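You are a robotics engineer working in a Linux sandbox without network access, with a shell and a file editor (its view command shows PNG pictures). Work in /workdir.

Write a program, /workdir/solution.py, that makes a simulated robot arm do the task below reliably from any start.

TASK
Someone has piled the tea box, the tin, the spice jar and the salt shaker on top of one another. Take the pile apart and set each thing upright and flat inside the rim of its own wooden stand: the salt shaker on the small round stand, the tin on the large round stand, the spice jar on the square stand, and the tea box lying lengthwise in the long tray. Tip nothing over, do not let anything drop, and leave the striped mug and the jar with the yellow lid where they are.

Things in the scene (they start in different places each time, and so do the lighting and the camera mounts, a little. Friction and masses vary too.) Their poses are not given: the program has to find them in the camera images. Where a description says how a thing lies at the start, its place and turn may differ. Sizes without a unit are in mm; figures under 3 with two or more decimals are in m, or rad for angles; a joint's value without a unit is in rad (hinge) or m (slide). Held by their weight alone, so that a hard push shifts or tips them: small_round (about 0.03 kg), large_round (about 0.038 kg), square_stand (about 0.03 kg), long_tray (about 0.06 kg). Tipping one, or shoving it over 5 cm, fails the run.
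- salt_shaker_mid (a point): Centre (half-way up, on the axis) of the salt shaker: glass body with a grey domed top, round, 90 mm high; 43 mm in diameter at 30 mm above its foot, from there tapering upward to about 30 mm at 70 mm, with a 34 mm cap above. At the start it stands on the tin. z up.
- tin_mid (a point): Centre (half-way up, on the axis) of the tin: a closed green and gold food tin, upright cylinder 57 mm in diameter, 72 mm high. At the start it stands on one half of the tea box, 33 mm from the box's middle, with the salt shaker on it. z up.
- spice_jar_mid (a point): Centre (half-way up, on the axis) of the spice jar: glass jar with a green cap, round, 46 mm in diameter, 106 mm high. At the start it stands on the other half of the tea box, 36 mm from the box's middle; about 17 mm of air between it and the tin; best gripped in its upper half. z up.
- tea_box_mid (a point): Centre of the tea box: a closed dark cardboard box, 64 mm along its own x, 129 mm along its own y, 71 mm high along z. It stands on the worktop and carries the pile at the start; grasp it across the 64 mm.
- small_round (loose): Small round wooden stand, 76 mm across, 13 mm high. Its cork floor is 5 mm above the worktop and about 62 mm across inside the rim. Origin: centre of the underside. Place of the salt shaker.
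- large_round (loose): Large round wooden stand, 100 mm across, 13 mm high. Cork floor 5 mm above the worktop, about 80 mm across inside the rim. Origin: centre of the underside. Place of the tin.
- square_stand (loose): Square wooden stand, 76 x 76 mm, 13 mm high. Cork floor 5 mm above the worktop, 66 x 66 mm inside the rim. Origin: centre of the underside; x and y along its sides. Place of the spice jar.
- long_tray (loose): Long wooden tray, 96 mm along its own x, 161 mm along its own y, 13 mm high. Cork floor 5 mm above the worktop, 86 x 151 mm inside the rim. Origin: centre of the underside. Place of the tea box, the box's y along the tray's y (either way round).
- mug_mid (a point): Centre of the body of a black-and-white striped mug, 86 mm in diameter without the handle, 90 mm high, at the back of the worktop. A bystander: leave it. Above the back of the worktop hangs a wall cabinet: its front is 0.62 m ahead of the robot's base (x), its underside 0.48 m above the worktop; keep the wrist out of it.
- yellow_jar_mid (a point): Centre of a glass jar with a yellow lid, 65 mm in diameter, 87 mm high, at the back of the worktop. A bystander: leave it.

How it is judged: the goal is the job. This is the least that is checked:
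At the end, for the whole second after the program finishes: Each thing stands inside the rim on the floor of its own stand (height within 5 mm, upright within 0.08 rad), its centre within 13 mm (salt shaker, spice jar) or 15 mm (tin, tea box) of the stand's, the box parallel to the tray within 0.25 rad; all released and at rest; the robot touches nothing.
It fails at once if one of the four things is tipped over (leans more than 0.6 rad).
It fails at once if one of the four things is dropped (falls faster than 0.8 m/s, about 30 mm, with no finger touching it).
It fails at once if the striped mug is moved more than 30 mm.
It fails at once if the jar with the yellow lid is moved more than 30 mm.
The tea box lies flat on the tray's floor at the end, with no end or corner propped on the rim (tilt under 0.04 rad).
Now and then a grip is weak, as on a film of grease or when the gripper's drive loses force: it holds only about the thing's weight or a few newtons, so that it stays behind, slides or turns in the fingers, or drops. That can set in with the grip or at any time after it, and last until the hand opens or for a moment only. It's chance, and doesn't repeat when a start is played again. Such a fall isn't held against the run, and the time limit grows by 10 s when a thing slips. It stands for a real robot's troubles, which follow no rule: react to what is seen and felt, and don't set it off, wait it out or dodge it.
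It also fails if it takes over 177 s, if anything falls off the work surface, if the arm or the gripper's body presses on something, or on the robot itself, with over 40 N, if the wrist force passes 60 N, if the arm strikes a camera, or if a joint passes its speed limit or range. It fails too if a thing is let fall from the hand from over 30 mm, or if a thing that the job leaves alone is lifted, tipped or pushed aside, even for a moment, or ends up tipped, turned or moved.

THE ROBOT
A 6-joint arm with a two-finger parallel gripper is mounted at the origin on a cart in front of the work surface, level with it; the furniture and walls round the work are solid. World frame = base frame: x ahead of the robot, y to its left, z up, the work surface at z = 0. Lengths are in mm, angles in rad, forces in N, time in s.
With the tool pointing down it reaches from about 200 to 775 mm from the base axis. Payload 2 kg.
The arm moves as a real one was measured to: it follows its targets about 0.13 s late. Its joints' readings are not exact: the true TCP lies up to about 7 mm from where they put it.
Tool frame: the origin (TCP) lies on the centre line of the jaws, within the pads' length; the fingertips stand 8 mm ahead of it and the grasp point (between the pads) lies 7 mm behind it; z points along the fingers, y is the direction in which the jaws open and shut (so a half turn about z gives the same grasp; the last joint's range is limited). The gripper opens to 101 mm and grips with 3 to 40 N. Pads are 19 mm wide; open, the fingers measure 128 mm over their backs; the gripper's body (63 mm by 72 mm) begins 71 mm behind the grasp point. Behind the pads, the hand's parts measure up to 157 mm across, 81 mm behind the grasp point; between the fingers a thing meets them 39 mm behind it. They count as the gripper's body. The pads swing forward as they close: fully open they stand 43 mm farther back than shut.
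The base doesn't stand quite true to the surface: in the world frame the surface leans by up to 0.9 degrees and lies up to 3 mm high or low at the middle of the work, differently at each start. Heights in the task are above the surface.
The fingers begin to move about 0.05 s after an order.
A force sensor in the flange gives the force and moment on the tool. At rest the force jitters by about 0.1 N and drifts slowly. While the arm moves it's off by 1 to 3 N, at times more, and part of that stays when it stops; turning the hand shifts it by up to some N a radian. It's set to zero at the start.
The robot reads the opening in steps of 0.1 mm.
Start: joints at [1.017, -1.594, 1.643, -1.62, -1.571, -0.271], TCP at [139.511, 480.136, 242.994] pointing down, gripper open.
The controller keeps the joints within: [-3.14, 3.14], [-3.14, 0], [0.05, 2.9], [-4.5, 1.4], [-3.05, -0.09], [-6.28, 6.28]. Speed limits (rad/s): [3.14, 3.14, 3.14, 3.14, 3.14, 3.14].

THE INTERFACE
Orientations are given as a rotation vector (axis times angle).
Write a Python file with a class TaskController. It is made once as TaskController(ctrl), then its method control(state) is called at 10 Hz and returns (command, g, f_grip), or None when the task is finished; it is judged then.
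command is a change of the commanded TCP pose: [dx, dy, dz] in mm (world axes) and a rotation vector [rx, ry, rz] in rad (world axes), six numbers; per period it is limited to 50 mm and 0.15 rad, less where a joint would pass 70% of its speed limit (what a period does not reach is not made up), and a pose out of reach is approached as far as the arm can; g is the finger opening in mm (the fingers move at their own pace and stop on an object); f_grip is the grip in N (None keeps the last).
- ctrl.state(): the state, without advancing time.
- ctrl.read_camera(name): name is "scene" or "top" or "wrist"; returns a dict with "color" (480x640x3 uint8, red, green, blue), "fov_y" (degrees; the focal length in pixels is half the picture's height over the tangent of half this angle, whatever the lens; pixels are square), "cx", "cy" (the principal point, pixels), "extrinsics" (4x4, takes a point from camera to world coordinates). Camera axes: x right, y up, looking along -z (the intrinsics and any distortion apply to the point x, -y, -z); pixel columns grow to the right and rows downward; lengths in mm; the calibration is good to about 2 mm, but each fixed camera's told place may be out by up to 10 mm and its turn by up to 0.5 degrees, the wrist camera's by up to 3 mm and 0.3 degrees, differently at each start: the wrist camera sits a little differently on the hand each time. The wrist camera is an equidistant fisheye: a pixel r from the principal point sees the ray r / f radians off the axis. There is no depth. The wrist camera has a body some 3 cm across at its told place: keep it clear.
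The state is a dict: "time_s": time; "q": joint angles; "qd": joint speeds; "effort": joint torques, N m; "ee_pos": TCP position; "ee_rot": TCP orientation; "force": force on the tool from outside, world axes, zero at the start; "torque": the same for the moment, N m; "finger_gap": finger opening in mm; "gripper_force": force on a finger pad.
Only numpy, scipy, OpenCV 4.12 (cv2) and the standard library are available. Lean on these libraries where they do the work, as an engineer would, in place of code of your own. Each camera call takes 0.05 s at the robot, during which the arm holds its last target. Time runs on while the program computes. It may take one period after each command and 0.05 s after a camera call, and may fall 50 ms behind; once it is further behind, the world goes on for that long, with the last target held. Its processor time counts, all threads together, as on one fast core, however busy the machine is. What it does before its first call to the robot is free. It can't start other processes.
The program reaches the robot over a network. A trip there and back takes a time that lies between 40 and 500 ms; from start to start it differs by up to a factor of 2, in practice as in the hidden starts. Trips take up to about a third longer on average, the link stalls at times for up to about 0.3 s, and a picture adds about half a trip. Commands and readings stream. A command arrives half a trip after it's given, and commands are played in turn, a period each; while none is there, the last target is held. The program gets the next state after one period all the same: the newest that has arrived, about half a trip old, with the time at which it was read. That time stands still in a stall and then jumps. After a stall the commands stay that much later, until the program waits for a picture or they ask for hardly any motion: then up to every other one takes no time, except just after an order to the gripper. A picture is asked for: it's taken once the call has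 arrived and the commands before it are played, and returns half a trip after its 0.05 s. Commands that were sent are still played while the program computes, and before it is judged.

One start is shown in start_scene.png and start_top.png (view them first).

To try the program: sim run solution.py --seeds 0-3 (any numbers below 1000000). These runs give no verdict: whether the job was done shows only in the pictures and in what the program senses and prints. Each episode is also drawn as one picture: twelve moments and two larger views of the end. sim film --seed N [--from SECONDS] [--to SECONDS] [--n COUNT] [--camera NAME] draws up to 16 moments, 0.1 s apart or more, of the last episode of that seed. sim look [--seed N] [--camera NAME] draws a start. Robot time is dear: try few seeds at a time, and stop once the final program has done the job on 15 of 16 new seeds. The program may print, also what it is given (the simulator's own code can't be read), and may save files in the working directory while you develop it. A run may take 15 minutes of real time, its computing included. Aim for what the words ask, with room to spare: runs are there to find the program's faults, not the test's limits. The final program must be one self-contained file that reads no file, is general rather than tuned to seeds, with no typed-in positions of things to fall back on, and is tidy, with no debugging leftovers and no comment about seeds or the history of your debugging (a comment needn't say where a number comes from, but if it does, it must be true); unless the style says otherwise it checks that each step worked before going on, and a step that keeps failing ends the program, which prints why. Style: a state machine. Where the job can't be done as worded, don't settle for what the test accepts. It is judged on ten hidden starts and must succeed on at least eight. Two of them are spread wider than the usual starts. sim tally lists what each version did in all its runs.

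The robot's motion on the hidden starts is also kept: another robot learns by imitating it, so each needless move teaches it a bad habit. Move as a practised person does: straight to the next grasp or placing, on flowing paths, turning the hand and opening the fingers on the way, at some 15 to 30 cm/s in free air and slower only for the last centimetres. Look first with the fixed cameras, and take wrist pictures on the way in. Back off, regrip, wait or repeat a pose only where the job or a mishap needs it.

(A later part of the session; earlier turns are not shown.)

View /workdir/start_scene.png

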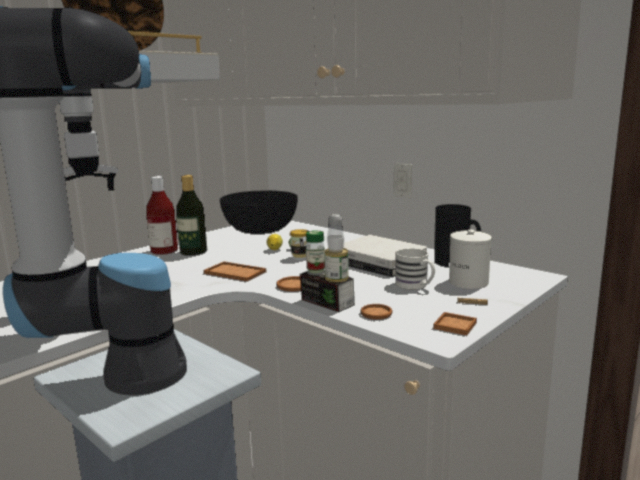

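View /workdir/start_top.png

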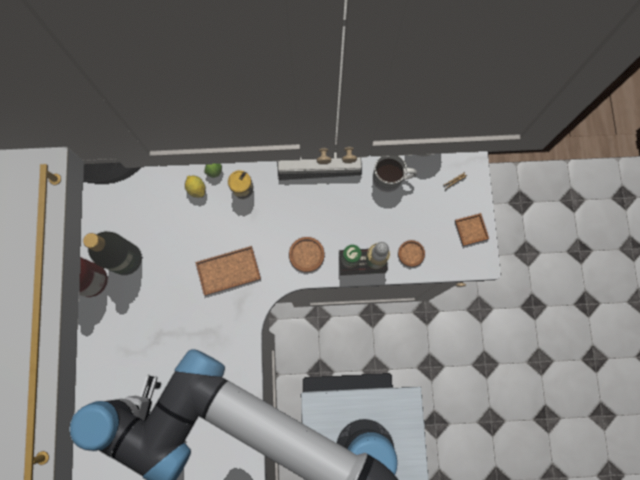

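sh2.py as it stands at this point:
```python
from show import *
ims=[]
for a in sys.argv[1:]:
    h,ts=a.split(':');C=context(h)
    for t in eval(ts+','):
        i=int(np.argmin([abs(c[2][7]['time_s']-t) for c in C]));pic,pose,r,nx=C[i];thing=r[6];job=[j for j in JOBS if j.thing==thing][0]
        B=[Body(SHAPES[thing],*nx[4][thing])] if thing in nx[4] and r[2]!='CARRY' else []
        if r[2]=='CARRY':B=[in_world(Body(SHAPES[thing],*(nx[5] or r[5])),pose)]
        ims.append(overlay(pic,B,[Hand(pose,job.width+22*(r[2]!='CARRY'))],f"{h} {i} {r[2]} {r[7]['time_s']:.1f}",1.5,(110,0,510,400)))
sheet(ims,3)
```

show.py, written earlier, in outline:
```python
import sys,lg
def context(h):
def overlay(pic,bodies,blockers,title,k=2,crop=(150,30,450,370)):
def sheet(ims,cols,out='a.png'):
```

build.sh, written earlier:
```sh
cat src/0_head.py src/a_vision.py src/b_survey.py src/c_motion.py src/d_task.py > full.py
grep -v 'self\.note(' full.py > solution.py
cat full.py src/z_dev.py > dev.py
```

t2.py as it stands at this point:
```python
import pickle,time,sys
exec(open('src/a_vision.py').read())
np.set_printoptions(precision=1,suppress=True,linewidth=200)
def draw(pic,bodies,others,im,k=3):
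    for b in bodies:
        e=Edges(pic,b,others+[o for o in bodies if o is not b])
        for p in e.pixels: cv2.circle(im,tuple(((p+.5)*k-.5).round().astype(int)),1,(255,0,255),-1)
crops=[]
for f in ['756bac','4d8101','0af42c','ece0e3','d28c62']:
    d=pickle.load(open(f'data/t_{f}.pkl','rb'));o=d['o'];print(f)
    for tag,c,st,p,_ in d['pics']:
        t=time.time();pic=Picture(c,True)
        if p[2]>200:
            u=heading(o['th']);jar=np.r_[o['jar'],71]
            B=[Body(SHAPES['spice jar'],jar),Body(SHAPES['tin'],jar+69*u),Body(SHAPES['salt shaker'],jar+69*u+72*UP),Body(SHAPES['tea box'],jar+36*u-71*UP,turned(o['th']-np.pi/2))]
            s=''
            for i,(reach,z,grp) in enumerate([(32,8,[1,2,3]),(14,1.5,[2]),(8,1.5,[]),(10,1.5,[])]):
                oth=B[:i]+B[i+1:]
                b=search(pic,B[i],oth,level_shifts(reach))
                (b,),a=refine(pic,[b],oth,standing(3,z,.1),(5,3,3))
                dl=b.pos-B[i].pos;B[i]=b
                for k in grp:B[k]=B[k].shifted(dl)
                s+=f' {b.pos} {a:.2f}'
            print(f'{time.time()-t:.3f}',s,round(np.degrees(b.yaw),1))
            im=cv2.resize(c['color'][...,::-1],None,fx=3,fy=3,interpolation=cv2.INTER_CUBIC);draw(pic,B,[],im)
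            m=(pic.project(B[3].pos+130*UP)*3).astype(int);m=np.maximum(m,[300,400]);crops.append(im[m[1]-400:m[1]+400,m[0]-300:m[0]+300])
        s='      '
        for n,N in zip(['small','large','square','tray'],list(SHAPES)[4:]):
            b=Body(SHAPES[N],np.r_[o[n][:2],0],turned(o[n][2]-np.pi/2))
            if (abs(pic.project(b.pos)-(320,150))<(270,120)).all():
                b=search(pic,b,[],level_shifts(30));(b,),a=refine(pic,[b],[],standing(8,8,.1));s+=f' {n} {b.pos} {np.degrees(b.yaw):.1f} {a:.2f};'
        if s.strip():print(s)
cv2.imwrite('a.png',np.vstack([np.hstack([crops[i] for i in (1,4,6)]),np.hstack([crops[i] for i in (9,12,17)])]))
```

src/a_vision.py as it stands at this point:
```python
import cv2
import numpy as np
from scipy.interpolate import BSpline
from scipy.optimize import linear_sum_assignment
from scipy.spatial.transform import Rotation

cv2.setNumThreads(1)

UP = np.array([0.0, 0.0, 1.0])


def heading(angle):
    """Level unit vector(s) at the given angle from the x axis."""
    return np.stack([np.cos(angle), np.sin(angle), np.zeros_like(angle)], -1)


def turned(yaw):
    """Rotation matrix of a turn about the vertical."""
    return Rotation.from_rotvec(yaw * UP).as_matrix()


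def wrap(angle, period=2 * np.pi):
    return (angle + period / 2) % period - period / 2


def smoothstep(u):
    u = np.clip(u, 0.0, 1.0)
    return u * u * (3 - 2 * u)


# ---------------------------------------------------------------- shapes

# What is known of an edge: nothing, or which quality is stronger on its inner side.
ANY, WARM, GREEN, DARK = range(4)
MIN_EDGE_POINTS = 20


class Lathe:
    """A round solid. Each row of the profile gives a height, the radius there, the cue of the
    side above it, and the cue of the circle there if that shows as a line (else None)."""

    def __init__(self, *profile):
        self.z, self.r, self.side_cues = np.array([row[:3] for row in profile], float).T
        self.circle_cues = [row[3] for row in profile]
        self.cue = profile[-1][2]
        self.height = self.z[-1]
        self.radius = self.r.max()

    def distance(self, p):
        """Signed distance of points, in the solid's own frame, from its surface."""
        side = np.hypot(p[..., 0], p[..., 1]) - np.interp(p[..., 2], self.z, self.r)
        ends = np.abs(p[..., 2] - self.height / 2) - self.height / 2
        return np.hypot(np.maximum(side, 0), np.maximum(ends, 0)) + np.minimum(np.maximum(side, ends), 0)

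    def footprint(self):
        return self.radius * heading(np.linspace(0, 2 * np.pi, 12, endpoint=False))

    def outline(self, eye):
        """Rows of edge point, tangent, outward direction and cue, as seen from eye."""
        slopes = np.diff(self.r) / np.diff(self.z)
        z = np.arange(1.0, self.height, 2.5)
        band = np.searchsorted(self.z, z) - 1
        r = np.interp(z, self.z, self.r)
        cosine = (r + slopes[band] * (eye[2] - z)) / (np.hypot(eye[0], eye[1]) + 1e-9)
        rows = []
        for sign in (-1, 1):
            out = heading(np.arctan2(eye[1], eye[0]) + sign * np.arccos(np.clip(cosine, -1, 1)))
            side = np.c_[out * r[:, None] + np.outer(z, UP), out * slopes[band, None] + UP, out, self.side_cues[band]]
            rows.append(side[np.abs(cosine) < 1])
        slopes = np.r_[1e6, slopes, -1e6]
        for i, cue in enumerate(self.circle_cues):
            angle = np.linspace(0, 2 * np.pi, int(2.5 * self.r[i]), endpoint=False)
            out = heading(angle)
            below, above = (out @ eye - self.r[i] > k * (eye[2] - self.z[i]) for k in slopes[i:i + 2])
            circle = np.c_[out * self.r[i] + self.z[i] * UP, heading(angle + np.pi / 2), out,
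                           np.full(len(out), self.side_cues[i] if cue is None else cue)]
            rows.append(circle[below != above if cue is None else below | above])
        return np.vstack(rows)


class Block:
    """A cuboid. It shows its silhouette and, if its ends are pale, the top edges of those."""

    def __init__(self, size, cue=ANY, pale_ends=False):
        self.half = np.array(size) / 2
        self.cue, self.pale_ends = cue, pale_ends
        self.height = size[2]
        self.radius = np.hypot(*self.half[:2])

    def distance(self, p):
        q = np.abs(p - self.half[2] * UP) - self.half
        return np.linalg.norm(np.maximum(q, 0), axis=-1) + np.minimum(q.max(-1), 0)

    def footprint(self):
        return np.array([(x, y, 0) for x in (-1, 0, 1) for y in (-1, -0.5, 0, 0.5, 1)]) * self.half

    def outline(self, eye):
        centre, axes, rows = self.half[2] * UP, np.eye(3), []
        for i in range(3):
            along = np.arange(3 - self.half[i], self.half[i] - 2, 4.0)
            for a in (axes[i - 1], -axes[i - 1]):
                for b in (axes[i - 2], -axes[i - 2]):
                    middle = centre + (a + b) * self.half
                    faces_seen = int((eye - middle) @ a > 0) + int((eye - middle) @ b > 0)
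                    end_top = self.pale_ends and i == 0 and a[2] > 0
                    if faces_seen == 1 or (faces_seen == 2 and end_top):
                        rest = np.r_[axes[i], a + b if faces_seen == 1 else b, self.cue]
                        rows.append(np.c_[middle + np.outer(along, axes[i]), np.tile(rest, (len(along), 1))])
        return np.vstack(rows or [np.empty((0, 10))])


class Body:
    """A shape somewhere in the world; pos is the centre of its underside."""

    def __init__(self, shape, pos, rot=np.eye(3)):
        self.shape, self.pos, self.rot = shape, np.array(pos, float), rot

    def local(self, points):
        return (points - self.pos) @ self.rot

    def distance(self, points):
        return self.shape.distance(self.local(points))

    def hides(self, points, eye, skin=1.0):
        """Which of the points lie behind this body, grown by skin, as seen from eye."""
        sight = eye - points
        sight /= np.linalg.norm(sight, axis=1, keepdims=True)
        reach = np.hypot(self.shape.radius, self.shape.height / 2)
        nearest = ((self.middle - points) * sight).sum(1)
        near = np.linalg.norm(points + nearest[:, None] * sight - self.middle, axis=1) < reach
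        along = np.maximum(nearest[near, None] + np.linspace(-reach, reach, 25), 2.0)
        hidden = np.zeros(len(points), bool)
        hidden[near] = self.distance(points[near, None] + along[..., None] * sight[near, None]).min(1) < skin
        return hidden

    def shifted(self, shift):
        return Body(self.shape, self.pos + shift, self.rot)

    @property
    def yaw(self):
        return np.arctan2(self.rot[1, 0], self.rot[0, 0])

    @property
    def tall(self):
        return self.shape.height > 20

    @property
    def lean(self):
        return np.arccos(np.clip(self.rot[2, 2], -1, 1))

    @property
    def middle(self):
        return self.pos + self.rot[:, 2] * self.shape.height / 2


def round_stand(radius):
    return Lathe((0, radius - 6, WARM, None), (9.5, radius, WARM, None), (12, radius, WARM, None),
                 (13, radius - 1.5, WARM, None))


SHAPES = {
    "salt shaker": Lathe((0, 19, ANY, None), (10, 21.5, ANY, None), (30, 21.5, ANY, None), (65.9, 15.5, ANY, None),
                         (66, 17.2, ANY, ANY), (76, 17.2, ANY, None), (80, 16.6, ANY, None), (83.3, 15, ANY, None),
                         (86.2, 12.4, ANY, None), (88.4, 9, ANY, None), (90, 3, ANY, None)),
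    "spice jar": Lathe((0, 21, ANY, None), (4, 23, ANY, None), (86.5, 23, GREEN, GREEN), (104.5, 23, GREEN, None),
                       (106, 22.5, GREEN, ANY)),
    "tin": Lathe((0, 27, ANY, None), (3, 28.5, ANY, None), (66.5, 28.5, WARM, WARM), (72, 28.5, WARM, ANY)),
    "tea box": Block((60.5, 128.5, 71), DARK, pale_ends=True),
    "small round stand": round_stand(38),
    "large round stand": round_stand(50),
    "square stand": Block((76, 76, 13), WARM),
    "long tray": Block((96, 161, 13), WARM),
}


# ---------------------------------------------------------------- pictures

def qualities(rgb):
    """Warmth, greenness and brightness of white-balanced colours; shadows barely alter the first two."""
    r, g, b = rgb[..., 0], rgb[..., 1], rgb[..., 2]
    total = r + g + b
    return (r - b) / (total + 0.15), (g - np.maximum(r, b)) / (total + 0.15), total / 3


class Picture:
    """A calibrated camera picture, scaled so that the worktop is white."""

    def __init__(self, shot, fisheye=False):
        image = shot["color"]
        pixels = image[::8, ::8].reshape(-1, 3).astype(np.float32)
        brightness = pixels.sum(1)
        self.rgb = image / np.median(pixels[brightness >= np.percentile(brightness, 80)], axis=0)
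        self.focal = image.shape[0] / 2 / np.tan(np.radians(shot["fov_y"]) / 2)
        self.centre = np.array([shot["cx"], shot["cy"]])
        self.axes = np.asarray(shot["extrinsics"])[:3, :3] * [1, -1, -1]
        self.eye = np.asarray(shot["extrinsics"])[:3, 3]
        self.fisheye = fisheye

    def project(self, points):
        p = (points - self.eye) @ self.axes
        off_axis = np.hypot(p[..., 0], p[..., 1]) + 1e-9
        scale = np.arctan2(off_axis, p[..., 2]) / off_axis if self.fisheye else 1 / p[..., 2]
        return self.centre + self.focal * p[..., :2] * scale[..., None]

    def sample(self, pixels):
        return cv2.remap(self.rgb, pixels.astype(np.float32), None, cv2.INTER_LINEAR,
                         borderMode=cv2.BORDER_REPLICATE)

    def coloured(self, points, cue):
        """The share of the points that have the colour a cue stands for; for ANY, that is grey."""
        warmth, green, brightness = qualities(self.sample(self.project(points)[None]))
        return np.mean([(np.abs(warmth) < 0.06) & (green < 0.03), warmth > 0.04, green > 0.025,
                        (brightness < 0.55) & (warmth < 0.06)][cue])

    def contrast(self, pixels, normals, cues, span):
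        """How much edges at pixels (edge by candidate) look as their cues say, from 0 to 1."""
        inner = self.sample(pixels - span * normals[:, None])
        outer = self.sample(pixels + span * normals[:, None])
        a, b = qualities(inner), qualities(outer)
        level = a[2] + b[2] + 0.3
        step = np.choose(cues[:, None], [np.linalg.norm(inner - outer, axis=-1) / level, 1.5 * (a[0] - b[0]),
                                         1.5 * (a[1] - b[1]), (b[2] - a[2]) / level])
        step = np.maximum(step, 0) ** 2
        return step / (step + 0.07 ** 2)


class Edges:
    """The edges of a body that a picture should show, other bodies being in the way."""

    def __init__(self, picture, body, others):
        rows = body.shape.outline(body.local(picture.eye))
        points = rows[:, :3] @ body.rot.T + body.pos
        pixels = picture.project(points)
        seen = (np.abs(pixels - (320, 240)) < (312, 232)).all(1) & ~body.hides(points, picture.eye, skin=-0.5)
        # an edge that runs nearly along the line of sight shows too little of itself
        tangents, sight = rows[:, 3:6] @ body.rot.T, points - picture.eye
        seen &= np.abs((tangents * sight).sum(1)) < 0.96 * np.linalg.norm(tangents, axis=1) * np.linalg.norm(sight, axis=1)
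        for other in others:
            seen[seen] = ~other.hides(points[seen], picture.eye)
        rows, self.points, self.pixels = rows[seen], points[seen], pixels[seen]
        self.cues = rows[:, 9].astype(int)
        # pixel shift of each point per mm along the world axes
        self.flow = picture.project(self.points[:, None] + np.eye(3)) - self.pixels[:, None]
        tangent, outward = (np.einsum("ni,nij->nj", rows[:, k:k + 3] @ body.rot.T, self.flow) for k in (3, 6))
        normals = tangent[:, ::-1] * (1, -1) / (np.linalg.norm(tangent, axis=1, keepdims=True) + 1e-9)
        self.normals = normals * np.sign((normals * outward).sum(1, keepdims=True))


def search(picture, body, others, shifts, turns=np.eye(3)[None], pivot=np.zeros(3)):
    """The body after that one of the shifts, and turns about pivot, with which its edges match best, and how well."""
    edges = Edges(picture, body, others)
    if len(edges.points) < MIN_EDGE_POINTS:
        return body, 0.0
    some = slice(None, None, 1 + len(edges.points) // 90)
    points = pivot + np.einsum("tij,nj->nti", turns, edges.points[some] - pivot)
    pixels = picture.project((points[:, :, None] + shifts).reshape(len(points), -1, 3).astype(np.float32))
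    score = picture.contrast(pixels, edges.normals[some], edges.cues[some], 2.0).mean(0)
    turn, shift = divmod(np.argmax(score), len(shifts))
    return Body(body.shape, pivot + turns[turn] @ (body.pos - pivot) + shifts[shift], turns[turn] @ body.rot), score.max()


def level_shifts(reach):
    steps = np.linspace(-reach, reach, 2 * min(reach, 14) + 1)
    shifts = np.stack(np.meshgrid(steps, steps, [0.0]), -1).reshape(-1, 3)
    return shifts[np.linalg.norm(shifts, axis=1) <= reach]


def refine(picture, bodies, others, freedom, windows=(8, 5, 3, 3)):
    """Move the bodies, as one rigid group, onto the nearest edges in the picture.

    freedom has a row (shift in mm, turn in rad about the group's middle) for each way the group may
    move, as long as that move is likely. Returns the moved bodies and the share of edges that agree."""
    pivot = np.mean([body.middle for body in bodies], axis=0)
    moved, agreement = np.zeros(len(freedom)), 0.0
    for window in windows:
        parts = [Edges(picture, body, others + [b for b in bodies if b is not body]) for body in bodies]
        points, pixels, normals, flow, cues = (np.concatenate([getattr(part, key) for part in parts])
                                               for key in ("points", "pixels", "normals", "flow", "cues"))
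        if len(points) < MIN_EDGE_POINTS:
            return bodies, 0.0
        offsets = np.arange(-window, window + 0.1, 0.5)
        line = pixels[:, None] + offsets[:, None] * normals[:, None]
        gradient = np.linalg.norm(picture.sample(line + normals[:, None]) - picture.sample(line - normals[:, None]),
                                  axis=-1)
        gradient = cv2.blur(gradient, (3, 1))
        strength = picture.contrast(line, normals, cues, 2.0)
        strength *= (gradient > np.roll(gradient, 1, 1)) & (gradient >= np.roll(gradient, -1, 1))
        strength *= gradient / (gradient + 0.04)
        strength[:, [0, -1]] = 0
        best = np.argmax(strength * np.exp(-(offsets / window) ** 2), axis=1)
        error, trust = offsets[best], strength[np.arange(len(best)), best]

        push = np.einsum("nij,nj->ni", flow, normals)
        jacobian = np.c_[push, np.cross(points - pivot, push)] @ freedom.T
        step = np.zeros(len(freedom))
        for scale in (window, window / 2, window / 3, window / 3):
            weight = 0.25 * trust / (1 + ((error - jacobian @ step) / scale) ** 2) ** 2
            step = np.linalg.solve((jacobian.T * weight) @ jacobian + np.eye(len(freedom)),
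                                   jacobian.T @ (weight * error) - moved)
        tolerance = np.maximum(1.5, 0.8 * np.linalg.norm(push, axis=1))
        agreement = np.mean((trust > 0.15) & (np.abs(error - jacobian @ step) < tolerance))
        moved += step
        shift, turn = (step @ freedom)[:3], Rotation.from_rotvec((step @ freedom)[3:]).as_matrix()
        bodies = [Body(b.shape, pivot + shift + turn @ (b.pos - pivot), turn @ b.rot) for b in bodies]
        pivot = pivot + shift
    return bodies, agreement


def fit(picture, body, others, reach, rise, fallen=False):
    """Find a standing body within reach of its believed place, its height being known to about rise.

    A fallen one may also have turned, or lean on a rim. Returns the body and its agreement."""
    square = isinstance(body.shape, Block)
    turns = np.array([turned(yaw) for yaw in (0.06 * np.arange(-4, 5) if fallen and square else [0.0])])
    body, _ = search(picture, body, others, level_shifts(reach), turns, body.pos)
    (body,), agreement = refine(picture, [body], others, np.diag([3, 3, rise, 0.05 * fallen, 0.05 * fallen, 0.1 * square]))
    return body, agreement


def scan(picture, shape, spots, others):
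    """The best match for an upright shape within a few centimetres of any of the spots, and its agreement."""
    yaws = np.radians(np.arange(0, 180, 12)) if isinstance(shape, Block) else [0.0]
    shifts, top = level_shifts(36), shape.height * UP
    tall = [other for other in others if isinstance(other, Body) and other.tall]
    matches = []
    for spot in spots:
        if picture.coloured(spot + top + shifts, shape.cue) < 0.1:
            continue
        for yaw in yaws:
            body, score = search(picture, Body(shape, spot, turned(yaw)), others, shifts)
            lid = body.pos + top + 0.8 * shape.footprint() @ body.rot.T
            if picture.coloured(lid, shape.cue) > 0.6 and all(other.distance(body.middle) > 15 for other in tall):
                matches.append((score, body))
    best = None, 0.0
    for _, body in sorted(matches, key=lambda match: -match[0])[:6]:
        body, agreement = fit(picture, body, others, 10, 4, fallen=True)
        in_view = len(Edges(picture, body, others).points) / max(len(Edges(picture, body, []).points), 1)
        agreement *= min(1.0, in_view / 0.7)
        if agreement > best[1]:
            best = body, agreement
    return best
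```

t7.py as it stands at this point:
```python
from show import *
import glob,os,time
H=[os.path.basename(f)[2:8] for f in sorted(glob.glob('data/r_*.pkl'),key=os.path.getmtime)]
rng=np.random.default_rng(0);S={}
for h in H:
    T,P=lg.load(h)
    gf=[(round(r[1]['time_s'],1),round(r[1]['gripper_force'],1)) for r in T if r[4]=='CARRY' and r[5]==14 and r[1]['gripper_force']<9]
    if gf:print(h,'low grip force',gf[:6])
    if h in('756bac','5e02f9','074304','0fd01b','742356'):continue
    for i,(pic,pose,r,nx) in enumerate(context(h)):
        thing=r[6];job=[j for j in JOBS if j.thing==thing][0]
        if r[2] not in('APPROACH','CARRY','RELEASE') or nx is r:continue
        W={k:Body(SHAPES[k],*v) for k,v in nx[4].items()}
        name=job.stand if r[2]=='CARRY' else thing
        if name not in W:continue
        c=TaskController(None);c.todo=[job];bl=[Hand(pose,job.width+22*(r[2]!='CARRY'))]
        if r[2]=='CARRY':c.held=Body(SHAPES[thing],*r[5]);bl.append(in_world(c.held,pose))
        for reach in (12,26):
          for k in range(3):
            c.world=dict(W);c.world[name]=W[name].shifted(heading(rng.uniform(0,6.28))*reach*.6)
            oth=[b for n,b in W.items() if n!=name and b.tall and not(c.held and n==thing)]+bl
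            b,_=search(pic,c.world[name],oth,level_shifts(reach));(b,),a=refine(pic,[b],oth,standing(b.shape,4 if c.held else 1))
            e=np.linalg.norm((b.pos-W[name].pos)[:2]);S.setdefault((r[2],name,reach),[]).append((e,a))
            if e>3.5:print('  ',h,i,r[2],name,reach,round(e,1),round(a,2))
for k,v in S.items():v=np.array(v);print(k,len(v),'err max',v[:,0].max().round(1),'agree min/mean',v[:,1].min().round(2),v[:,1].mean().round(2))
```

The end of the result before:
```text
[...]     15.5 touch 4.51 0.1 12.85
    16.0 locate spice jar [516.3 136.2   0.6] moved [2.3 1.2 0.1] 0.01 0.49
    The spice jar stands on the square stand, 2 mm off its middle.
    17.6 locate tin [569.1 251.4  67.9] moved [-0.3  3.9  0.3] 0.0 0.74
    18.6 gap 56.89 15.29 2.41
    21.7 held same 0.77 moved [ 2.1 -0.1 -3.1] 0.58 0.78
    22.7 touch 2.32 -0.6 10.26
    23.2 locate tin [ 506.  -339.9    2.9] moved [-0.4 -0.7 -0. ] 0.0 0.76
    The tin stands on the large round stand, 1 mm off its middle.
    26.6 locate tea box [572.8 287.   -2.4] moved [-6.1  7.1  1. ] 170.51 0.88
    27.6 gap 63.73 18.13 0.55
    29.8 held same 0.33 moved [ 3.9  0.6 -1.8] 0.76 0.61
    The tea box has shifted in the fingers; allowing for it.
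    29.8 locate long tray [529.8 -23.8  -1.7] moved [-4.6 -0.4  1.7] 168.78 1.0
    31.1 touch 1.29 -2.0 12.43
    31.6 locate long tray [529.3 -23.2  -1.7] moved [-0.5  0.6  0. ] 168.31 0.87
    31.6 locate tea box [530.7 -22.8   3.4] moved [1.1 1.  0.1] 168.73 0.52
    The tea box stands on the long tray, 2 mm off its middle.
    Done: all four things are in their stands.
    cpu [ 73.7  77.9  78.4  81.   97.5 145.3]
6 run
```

```bash
cd /workdir; python3 sh2.py 374b97:27.8,31.9,33.4,34.6,36.8,38.4 06feb7:27.7 502652:29.5,31.5 502652:6.7,14.3,15.9
```

View /workdir/a.png

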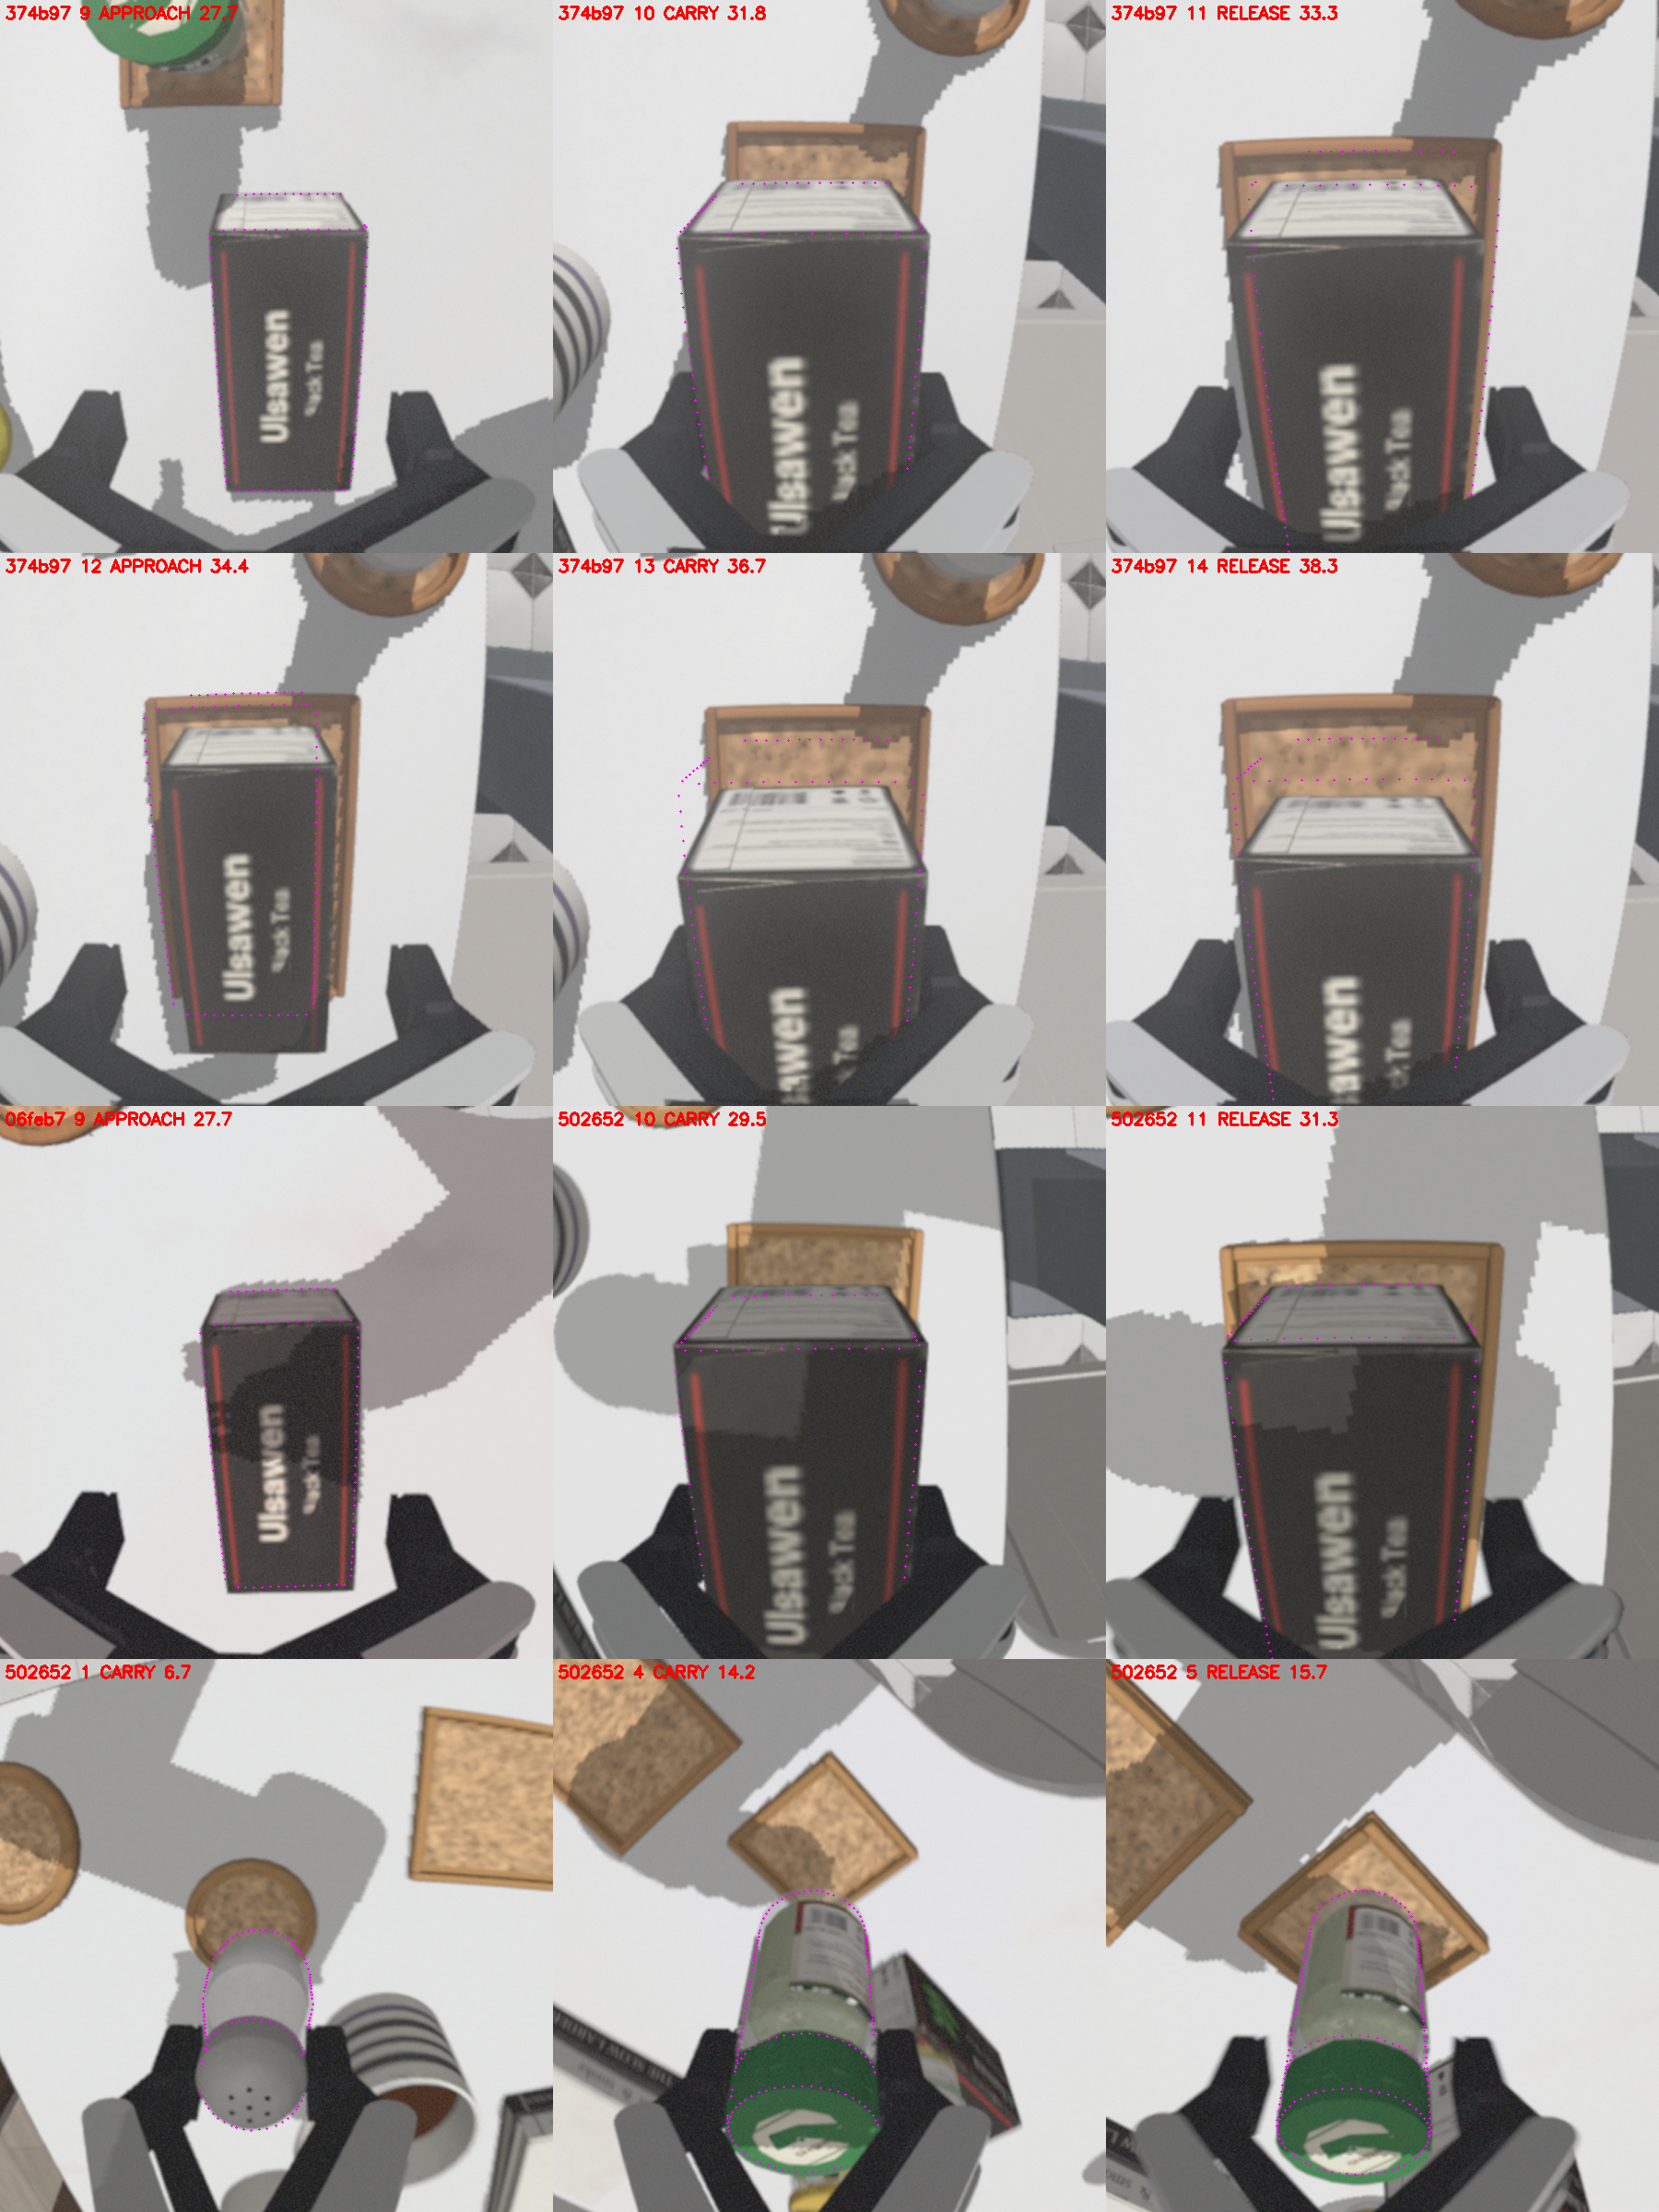

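```bash
cd /workdir; python3 - <<'E'
s=open('src/a_vision.py').read()
s=s.replace("# What is known of an edge: nothing, or which quality is stronger on its inner side.","# What is known of an edge: nothing, or the colour that marks its inner side.")
a=s.index("    def contrast(");b=s.index("class Edges")
s=s[:a]+'''    def contrast(self, pixels, reach, cues):
        """How much edges at pixels (edge by candidate) look as their cues say, from 0 to 1.

        reach leads from each edge, across it and outwards, to where colours are compared."""
        inner, outer = self.sample(pixels - reach[:, None]), self.sample(pixels + reach[:, None])
        (warm, green, bright), (warm_outside, green_outside, bright_outside) = qualities(inner), qualities(outer)
        level = bright + bright_outside + 0.3
        black = np.clip(3.5 - 5 * bright, 0, 1) * np.clip(2.5 - 20 * warm, 0, 1)
        step = np.choose(cues[:, None], [np.linalg.norm(inner - outer, axis=-1) / level, 1.5 * (warm - warm_outside),
                                         1.5 * (green - green_outside), black * (bright_outside - bright) / level])
        step = np.maximum(step, 0) ** 2
        return step / (step + 0.07 ** 2)


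'''+s[b:]
s=s.replace("        self.normals = normals * np.sign((normals * outward).sum(1, keepdims=True))\n","""        self.normals = normals * np.sign((normals * outward).sum(1, keepdims=True))
        # pixels across the edge per mm along the world axes, and the slack in pixels for a shape's inexactness
        self.push = np.einsum("nij,nj->ni", flow, self.normals)
        self.slack = np.maximum(1.5, SHAPE_ERROR * np.linalg.norm(self.push, axis=1))
""")
s=s.replace("        # pixel shift of each point per mm along the world axes\n        self.flow =","        flow =").replace("body.rot.T, self.flow)","body.rot.T, flow)")
s=s.replace("picture.contrast(pixels, edges.normals[some], edges.cues[some], 2.0)","picture.contrast(pixels, (edges.normals * (edges.slack + 0.5)[:, None])[some], edges.cues[some])")
s=s.replace("picture.contrast(line, normals, cues, 2.0)","picture.contrast(line, 2 * normals, cues)")
s=s.replace('''        points, pixels, normals, flow, cues = (np.concatenate([getattr(part, key) for part in parts])
                                               for key in ("points", "pixels", "normals", "flow", "cues"))''','''        points, pixels, normals, push, slack, cues = (
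            np.concatenate([getattr(part, key) for part in parts])
            for key in ("points", "pixels", "normals", "push", "slack", "cues"))''')
s=s.replace('''        push = np.einsum("nij,nj->ni", flow, normals)\n''','').replace("        tolerance = np.maximum(1.5, 0.8 * np.linalg.norm(push, axis=1))\n","").replace("< tolerance","< slack")
s=s.replace("MIN_EDGE_POINTS = 20\n","MIN_EDGE_POINTS = 20\nSHAPE_ERROR = 1.0\n")
s=s.replace('''                    end_top = self.pale_ends and i == 0 and a[2] > 0
                    if faces_seen == 1 or (faces_seen == 2 and end_top):
                        rest = np.r_[axes[i], a + b if faces_seen == 1 else b, self.cue]
''','''                    pale = self.pale_ends and i == 0 and (eye - middle) @ b > 0
                    if faces_seen == 1 or (pale and a[2] > 0):
                        rest = np.r_[axes[i], a + b if faces_seen == 1 else b,
                                     ANY if pale and faces_seen == 1 else self.cue]
''')
a=s.index("    body, _ = search(picture, body, others, level_shifts(reach), turns");b=s.index("def scan(")
s=s[:a]+'''    freedom = np.diag([3, 3, rise, 0.05 * fallen, 0.05 * fallen, 0.1 * square])
    match, _ = search(picture, body, others, level_shifts(reach), turns, body.pos)
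    (match,), agreement = refine(picture, [match], others, freedom)
    if agreement < 0.8:
        (near,), near_agreement = refine(picture, [body], others, freedom)
        if near_agreement > agreement:
            return near, near_agreement
    return match, agreement


'''+s[b:]
open('src/a_vision.py','w').write(s)
E
sh build.sh; cat > t10.py <<'E'
from show import *
import glob,os
H=[os.path.basename(f)[2:8] for f in sorted(glob.glob('data/r_*.pkl'),key=os.path.getmtime)];H=[h for h in H if h not in('756bac','5e02f9','236c2a')]
D=[]
for h in H:
    C=[c for c in context(h) if c[2][6]=='tea box']
    if len(C)>=3 and [c[2][2] for c in C[:3]]==['APPROACH','CARRY','RELEASE']:D.append((h,C[:3]))
for size in ((60.5,128.5,71),(61.5,128.5,71),(62.5,128.5,71),(61.5,129.5,71),(61.5,127.5,71)):
    sh=Block(size,DARK,True);R=[]
    for h,(A,B,C) in D:
        b,a1=fit(A[0],Body(sh,*A[3][4]['tea box']),[Hand(A[1],86)],14,3);dz=b.pos[2]-A[2][4]['tea box'][0][2]
        rot=orientation(B[1]);_,a2=refine(B[0],[in_world(Body(sh,*B[2][5]),B[1])],[Hand(B[1],64)],np.array([np.r_[2*rot[:,0],0,0,0],np.r_[rot[:,1],0,0,0],np.r_[UP,0,0,0],np.r_[0,0,0,.01*rot[:,1]]]),(5,3))
        e=Body(sh,*C[2][4]['tea box']);b,a3=fit(C[0],e,[Hand(C[1],86)],13,1)
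        R.append((a1*100,dz,a2*100,a3*100,np.linalg.norm((b.pos-e.pos)[:2])))
    R=np.array(R);print(size,len(R),'mean',R.mean(0),'min',R.min(0),'max',R.max(0))
C=context('374b97')
for i in (11,12,15):
    pic,pose,r,nx=C[i];e=Body(SHAPES['tea box'],*r[4]['tea box']);b,a=fit(pic,e,[Hand(pose,86)],30,2,i!=11);print(r[2],b.pos,a,r[4]['long tray'][0])
# which height estimate of the pile predicts the touchdowns best
X=[]
for h in H:
    T,P=lg.load(h);C=context(h);pic,pose,r,nx=C[0]
    if nx[2]!='CARRY':continue
    W={k:Body(SHAPES[k],*v) for k,v in nx[4].items()};z=[]
    for n in ('spice jar','tin','tea box','salt shaker'):
        b,a=fit(pic,W[n],[o for k,o in W.items() if k!=n and o.tall]+[Hand(pose,57)],4,8);z.append(b.pos[2]-W[n].pos[2])
    rel=[c for c in C if c[2][2]=='RELEASE'][:1]
    if not rel or rel[0][2][6]!='salt shaker':continue
    t=[k for k in T if k[4]=='RELEASE'][0][1]['ee_pos'][2];st=rel[0][2][4]['small round stand'][0][2];car=[c for c in C if c[2][2]=='CARRY'][0]
    held=Body(SHAPES['salt shaker'],*car[2][5]);pp=rel[0][1].copy();pp[2]=t;X.append(z+[in_world(held,pp).pos[2]-st-5])
X=np.array(X);print(X.T)
for w in ((1,0,0,0),(0,1,0,0),(0,0,1,0),(0,0,0,1),(.5,0,.5,0),(.34,.33,.33,0),(.25,.25,.25,.25)):
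    e=X[:,4]+X[:,:4]@w;print(w,e.mean().round(1),e.std().round(2),e.min().round(1),e.max().round(1))
E
python3 t10.py
```

```text
(60.5, 128.5, 71) 13 mean [94.5  1.8 71.3 75.9  1.2] min [84.1 -4.4 51.9 52.5  0.2] max [100.    5.3  82.1  87.1   2.2]
(61.5, 128.5, 71) 13 mean [84.8 -0.1 70.3 77.1  1.1] min [62.4 -5.4 42.9 54.5  0.2] max [95.5  2.6 84.  86.3  2.1]
(62.5, 128.5, 71) 13 mean [76.9 -2.6 66.2 75.5  1.2] min [57.4 -7.6 42.  53.5  0.5] max [89.2  0.4 80.  86.5  2.4]
(61.5, 129.5, 71) 13 mean [90.7 -0.3 70.8 77.   1.3] min [64.  -5.6 44.  55.6  0.5] max [99.1  3.4 82.7 87.4  2.6]
(61.5, 127.5, 71) 13 mean [81.6 -0.9 72.1 77.6  1.1] min [74.5 -5.5 53.6 56.6  0.2] max [88.3  1.7 82.7 87.5  2.3]
RELEASE [537.  -78.1   9.8] 0.7608695652173914 [537.5 -77.5  -1.9]
APPROACH [537.3 -74.2   5.7] 0.7211538461538461 [537.2 -77.6  -1.9]
APPROACH [544.5 -55.7   4.1] 0.6513761467889908 [537.3 -78.   -1.5]
[[ 0.2 -0.2  0.3 -0.6  1.2 -0.8 -0.2  0.2  0.7 -2.7 -0.4  0.2  0.7 -0.  -0.1 -0.  -0.9]
 [ 0.2  0.7  0.7  0.3 -0.4 -0.3 -1.  -0.3  1.1 -0.8 -1.1  0.5  0.8 -0.5  0.7 -0.6  0.3]
 [ 0.8 -1.2 -0.7 -2.7 -2.3 -2.5 -0.3  2.2 -3.2  0.8 -3.6 -1.4 -0.9 -2.5 -1.3 -3.5 -0.6]
 [ 1.2  0.6 -1.3 -1.6 -0.6 -1.3  0.5 -1.3  0.5 -1.5  0.1  0.4 -0.3  0.3 -0.5  0.1 -2.3]
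 [ 0.   1.9  4.1  2.   0.2  1.6  0.1  1.7  0.9  3.3  1.9 -4.   0.4  3.5  1.6 -0.1  2.4]]
(1, 0, 0, 0) 1.1 1.66 -3.8 4.5
(0, 1, 0, 0) 1.3 1.86 -3.5 4.8
(0, 0, 1, 0) -0.1 2.49 -5.4 4.1
(0, 0, 0, 1) 0.9 1.58 -3.6 3.9
(0.5, 0, 0.5, 0) 0.5 1.88 -4.6 4.0
(0.34, 0.33, 0.33, 0) 0.8 1.82 -4.2 4.2
(0.25, 0.25, 0.25, 0.25) 0.8 1.7 -4.1 3.9
```

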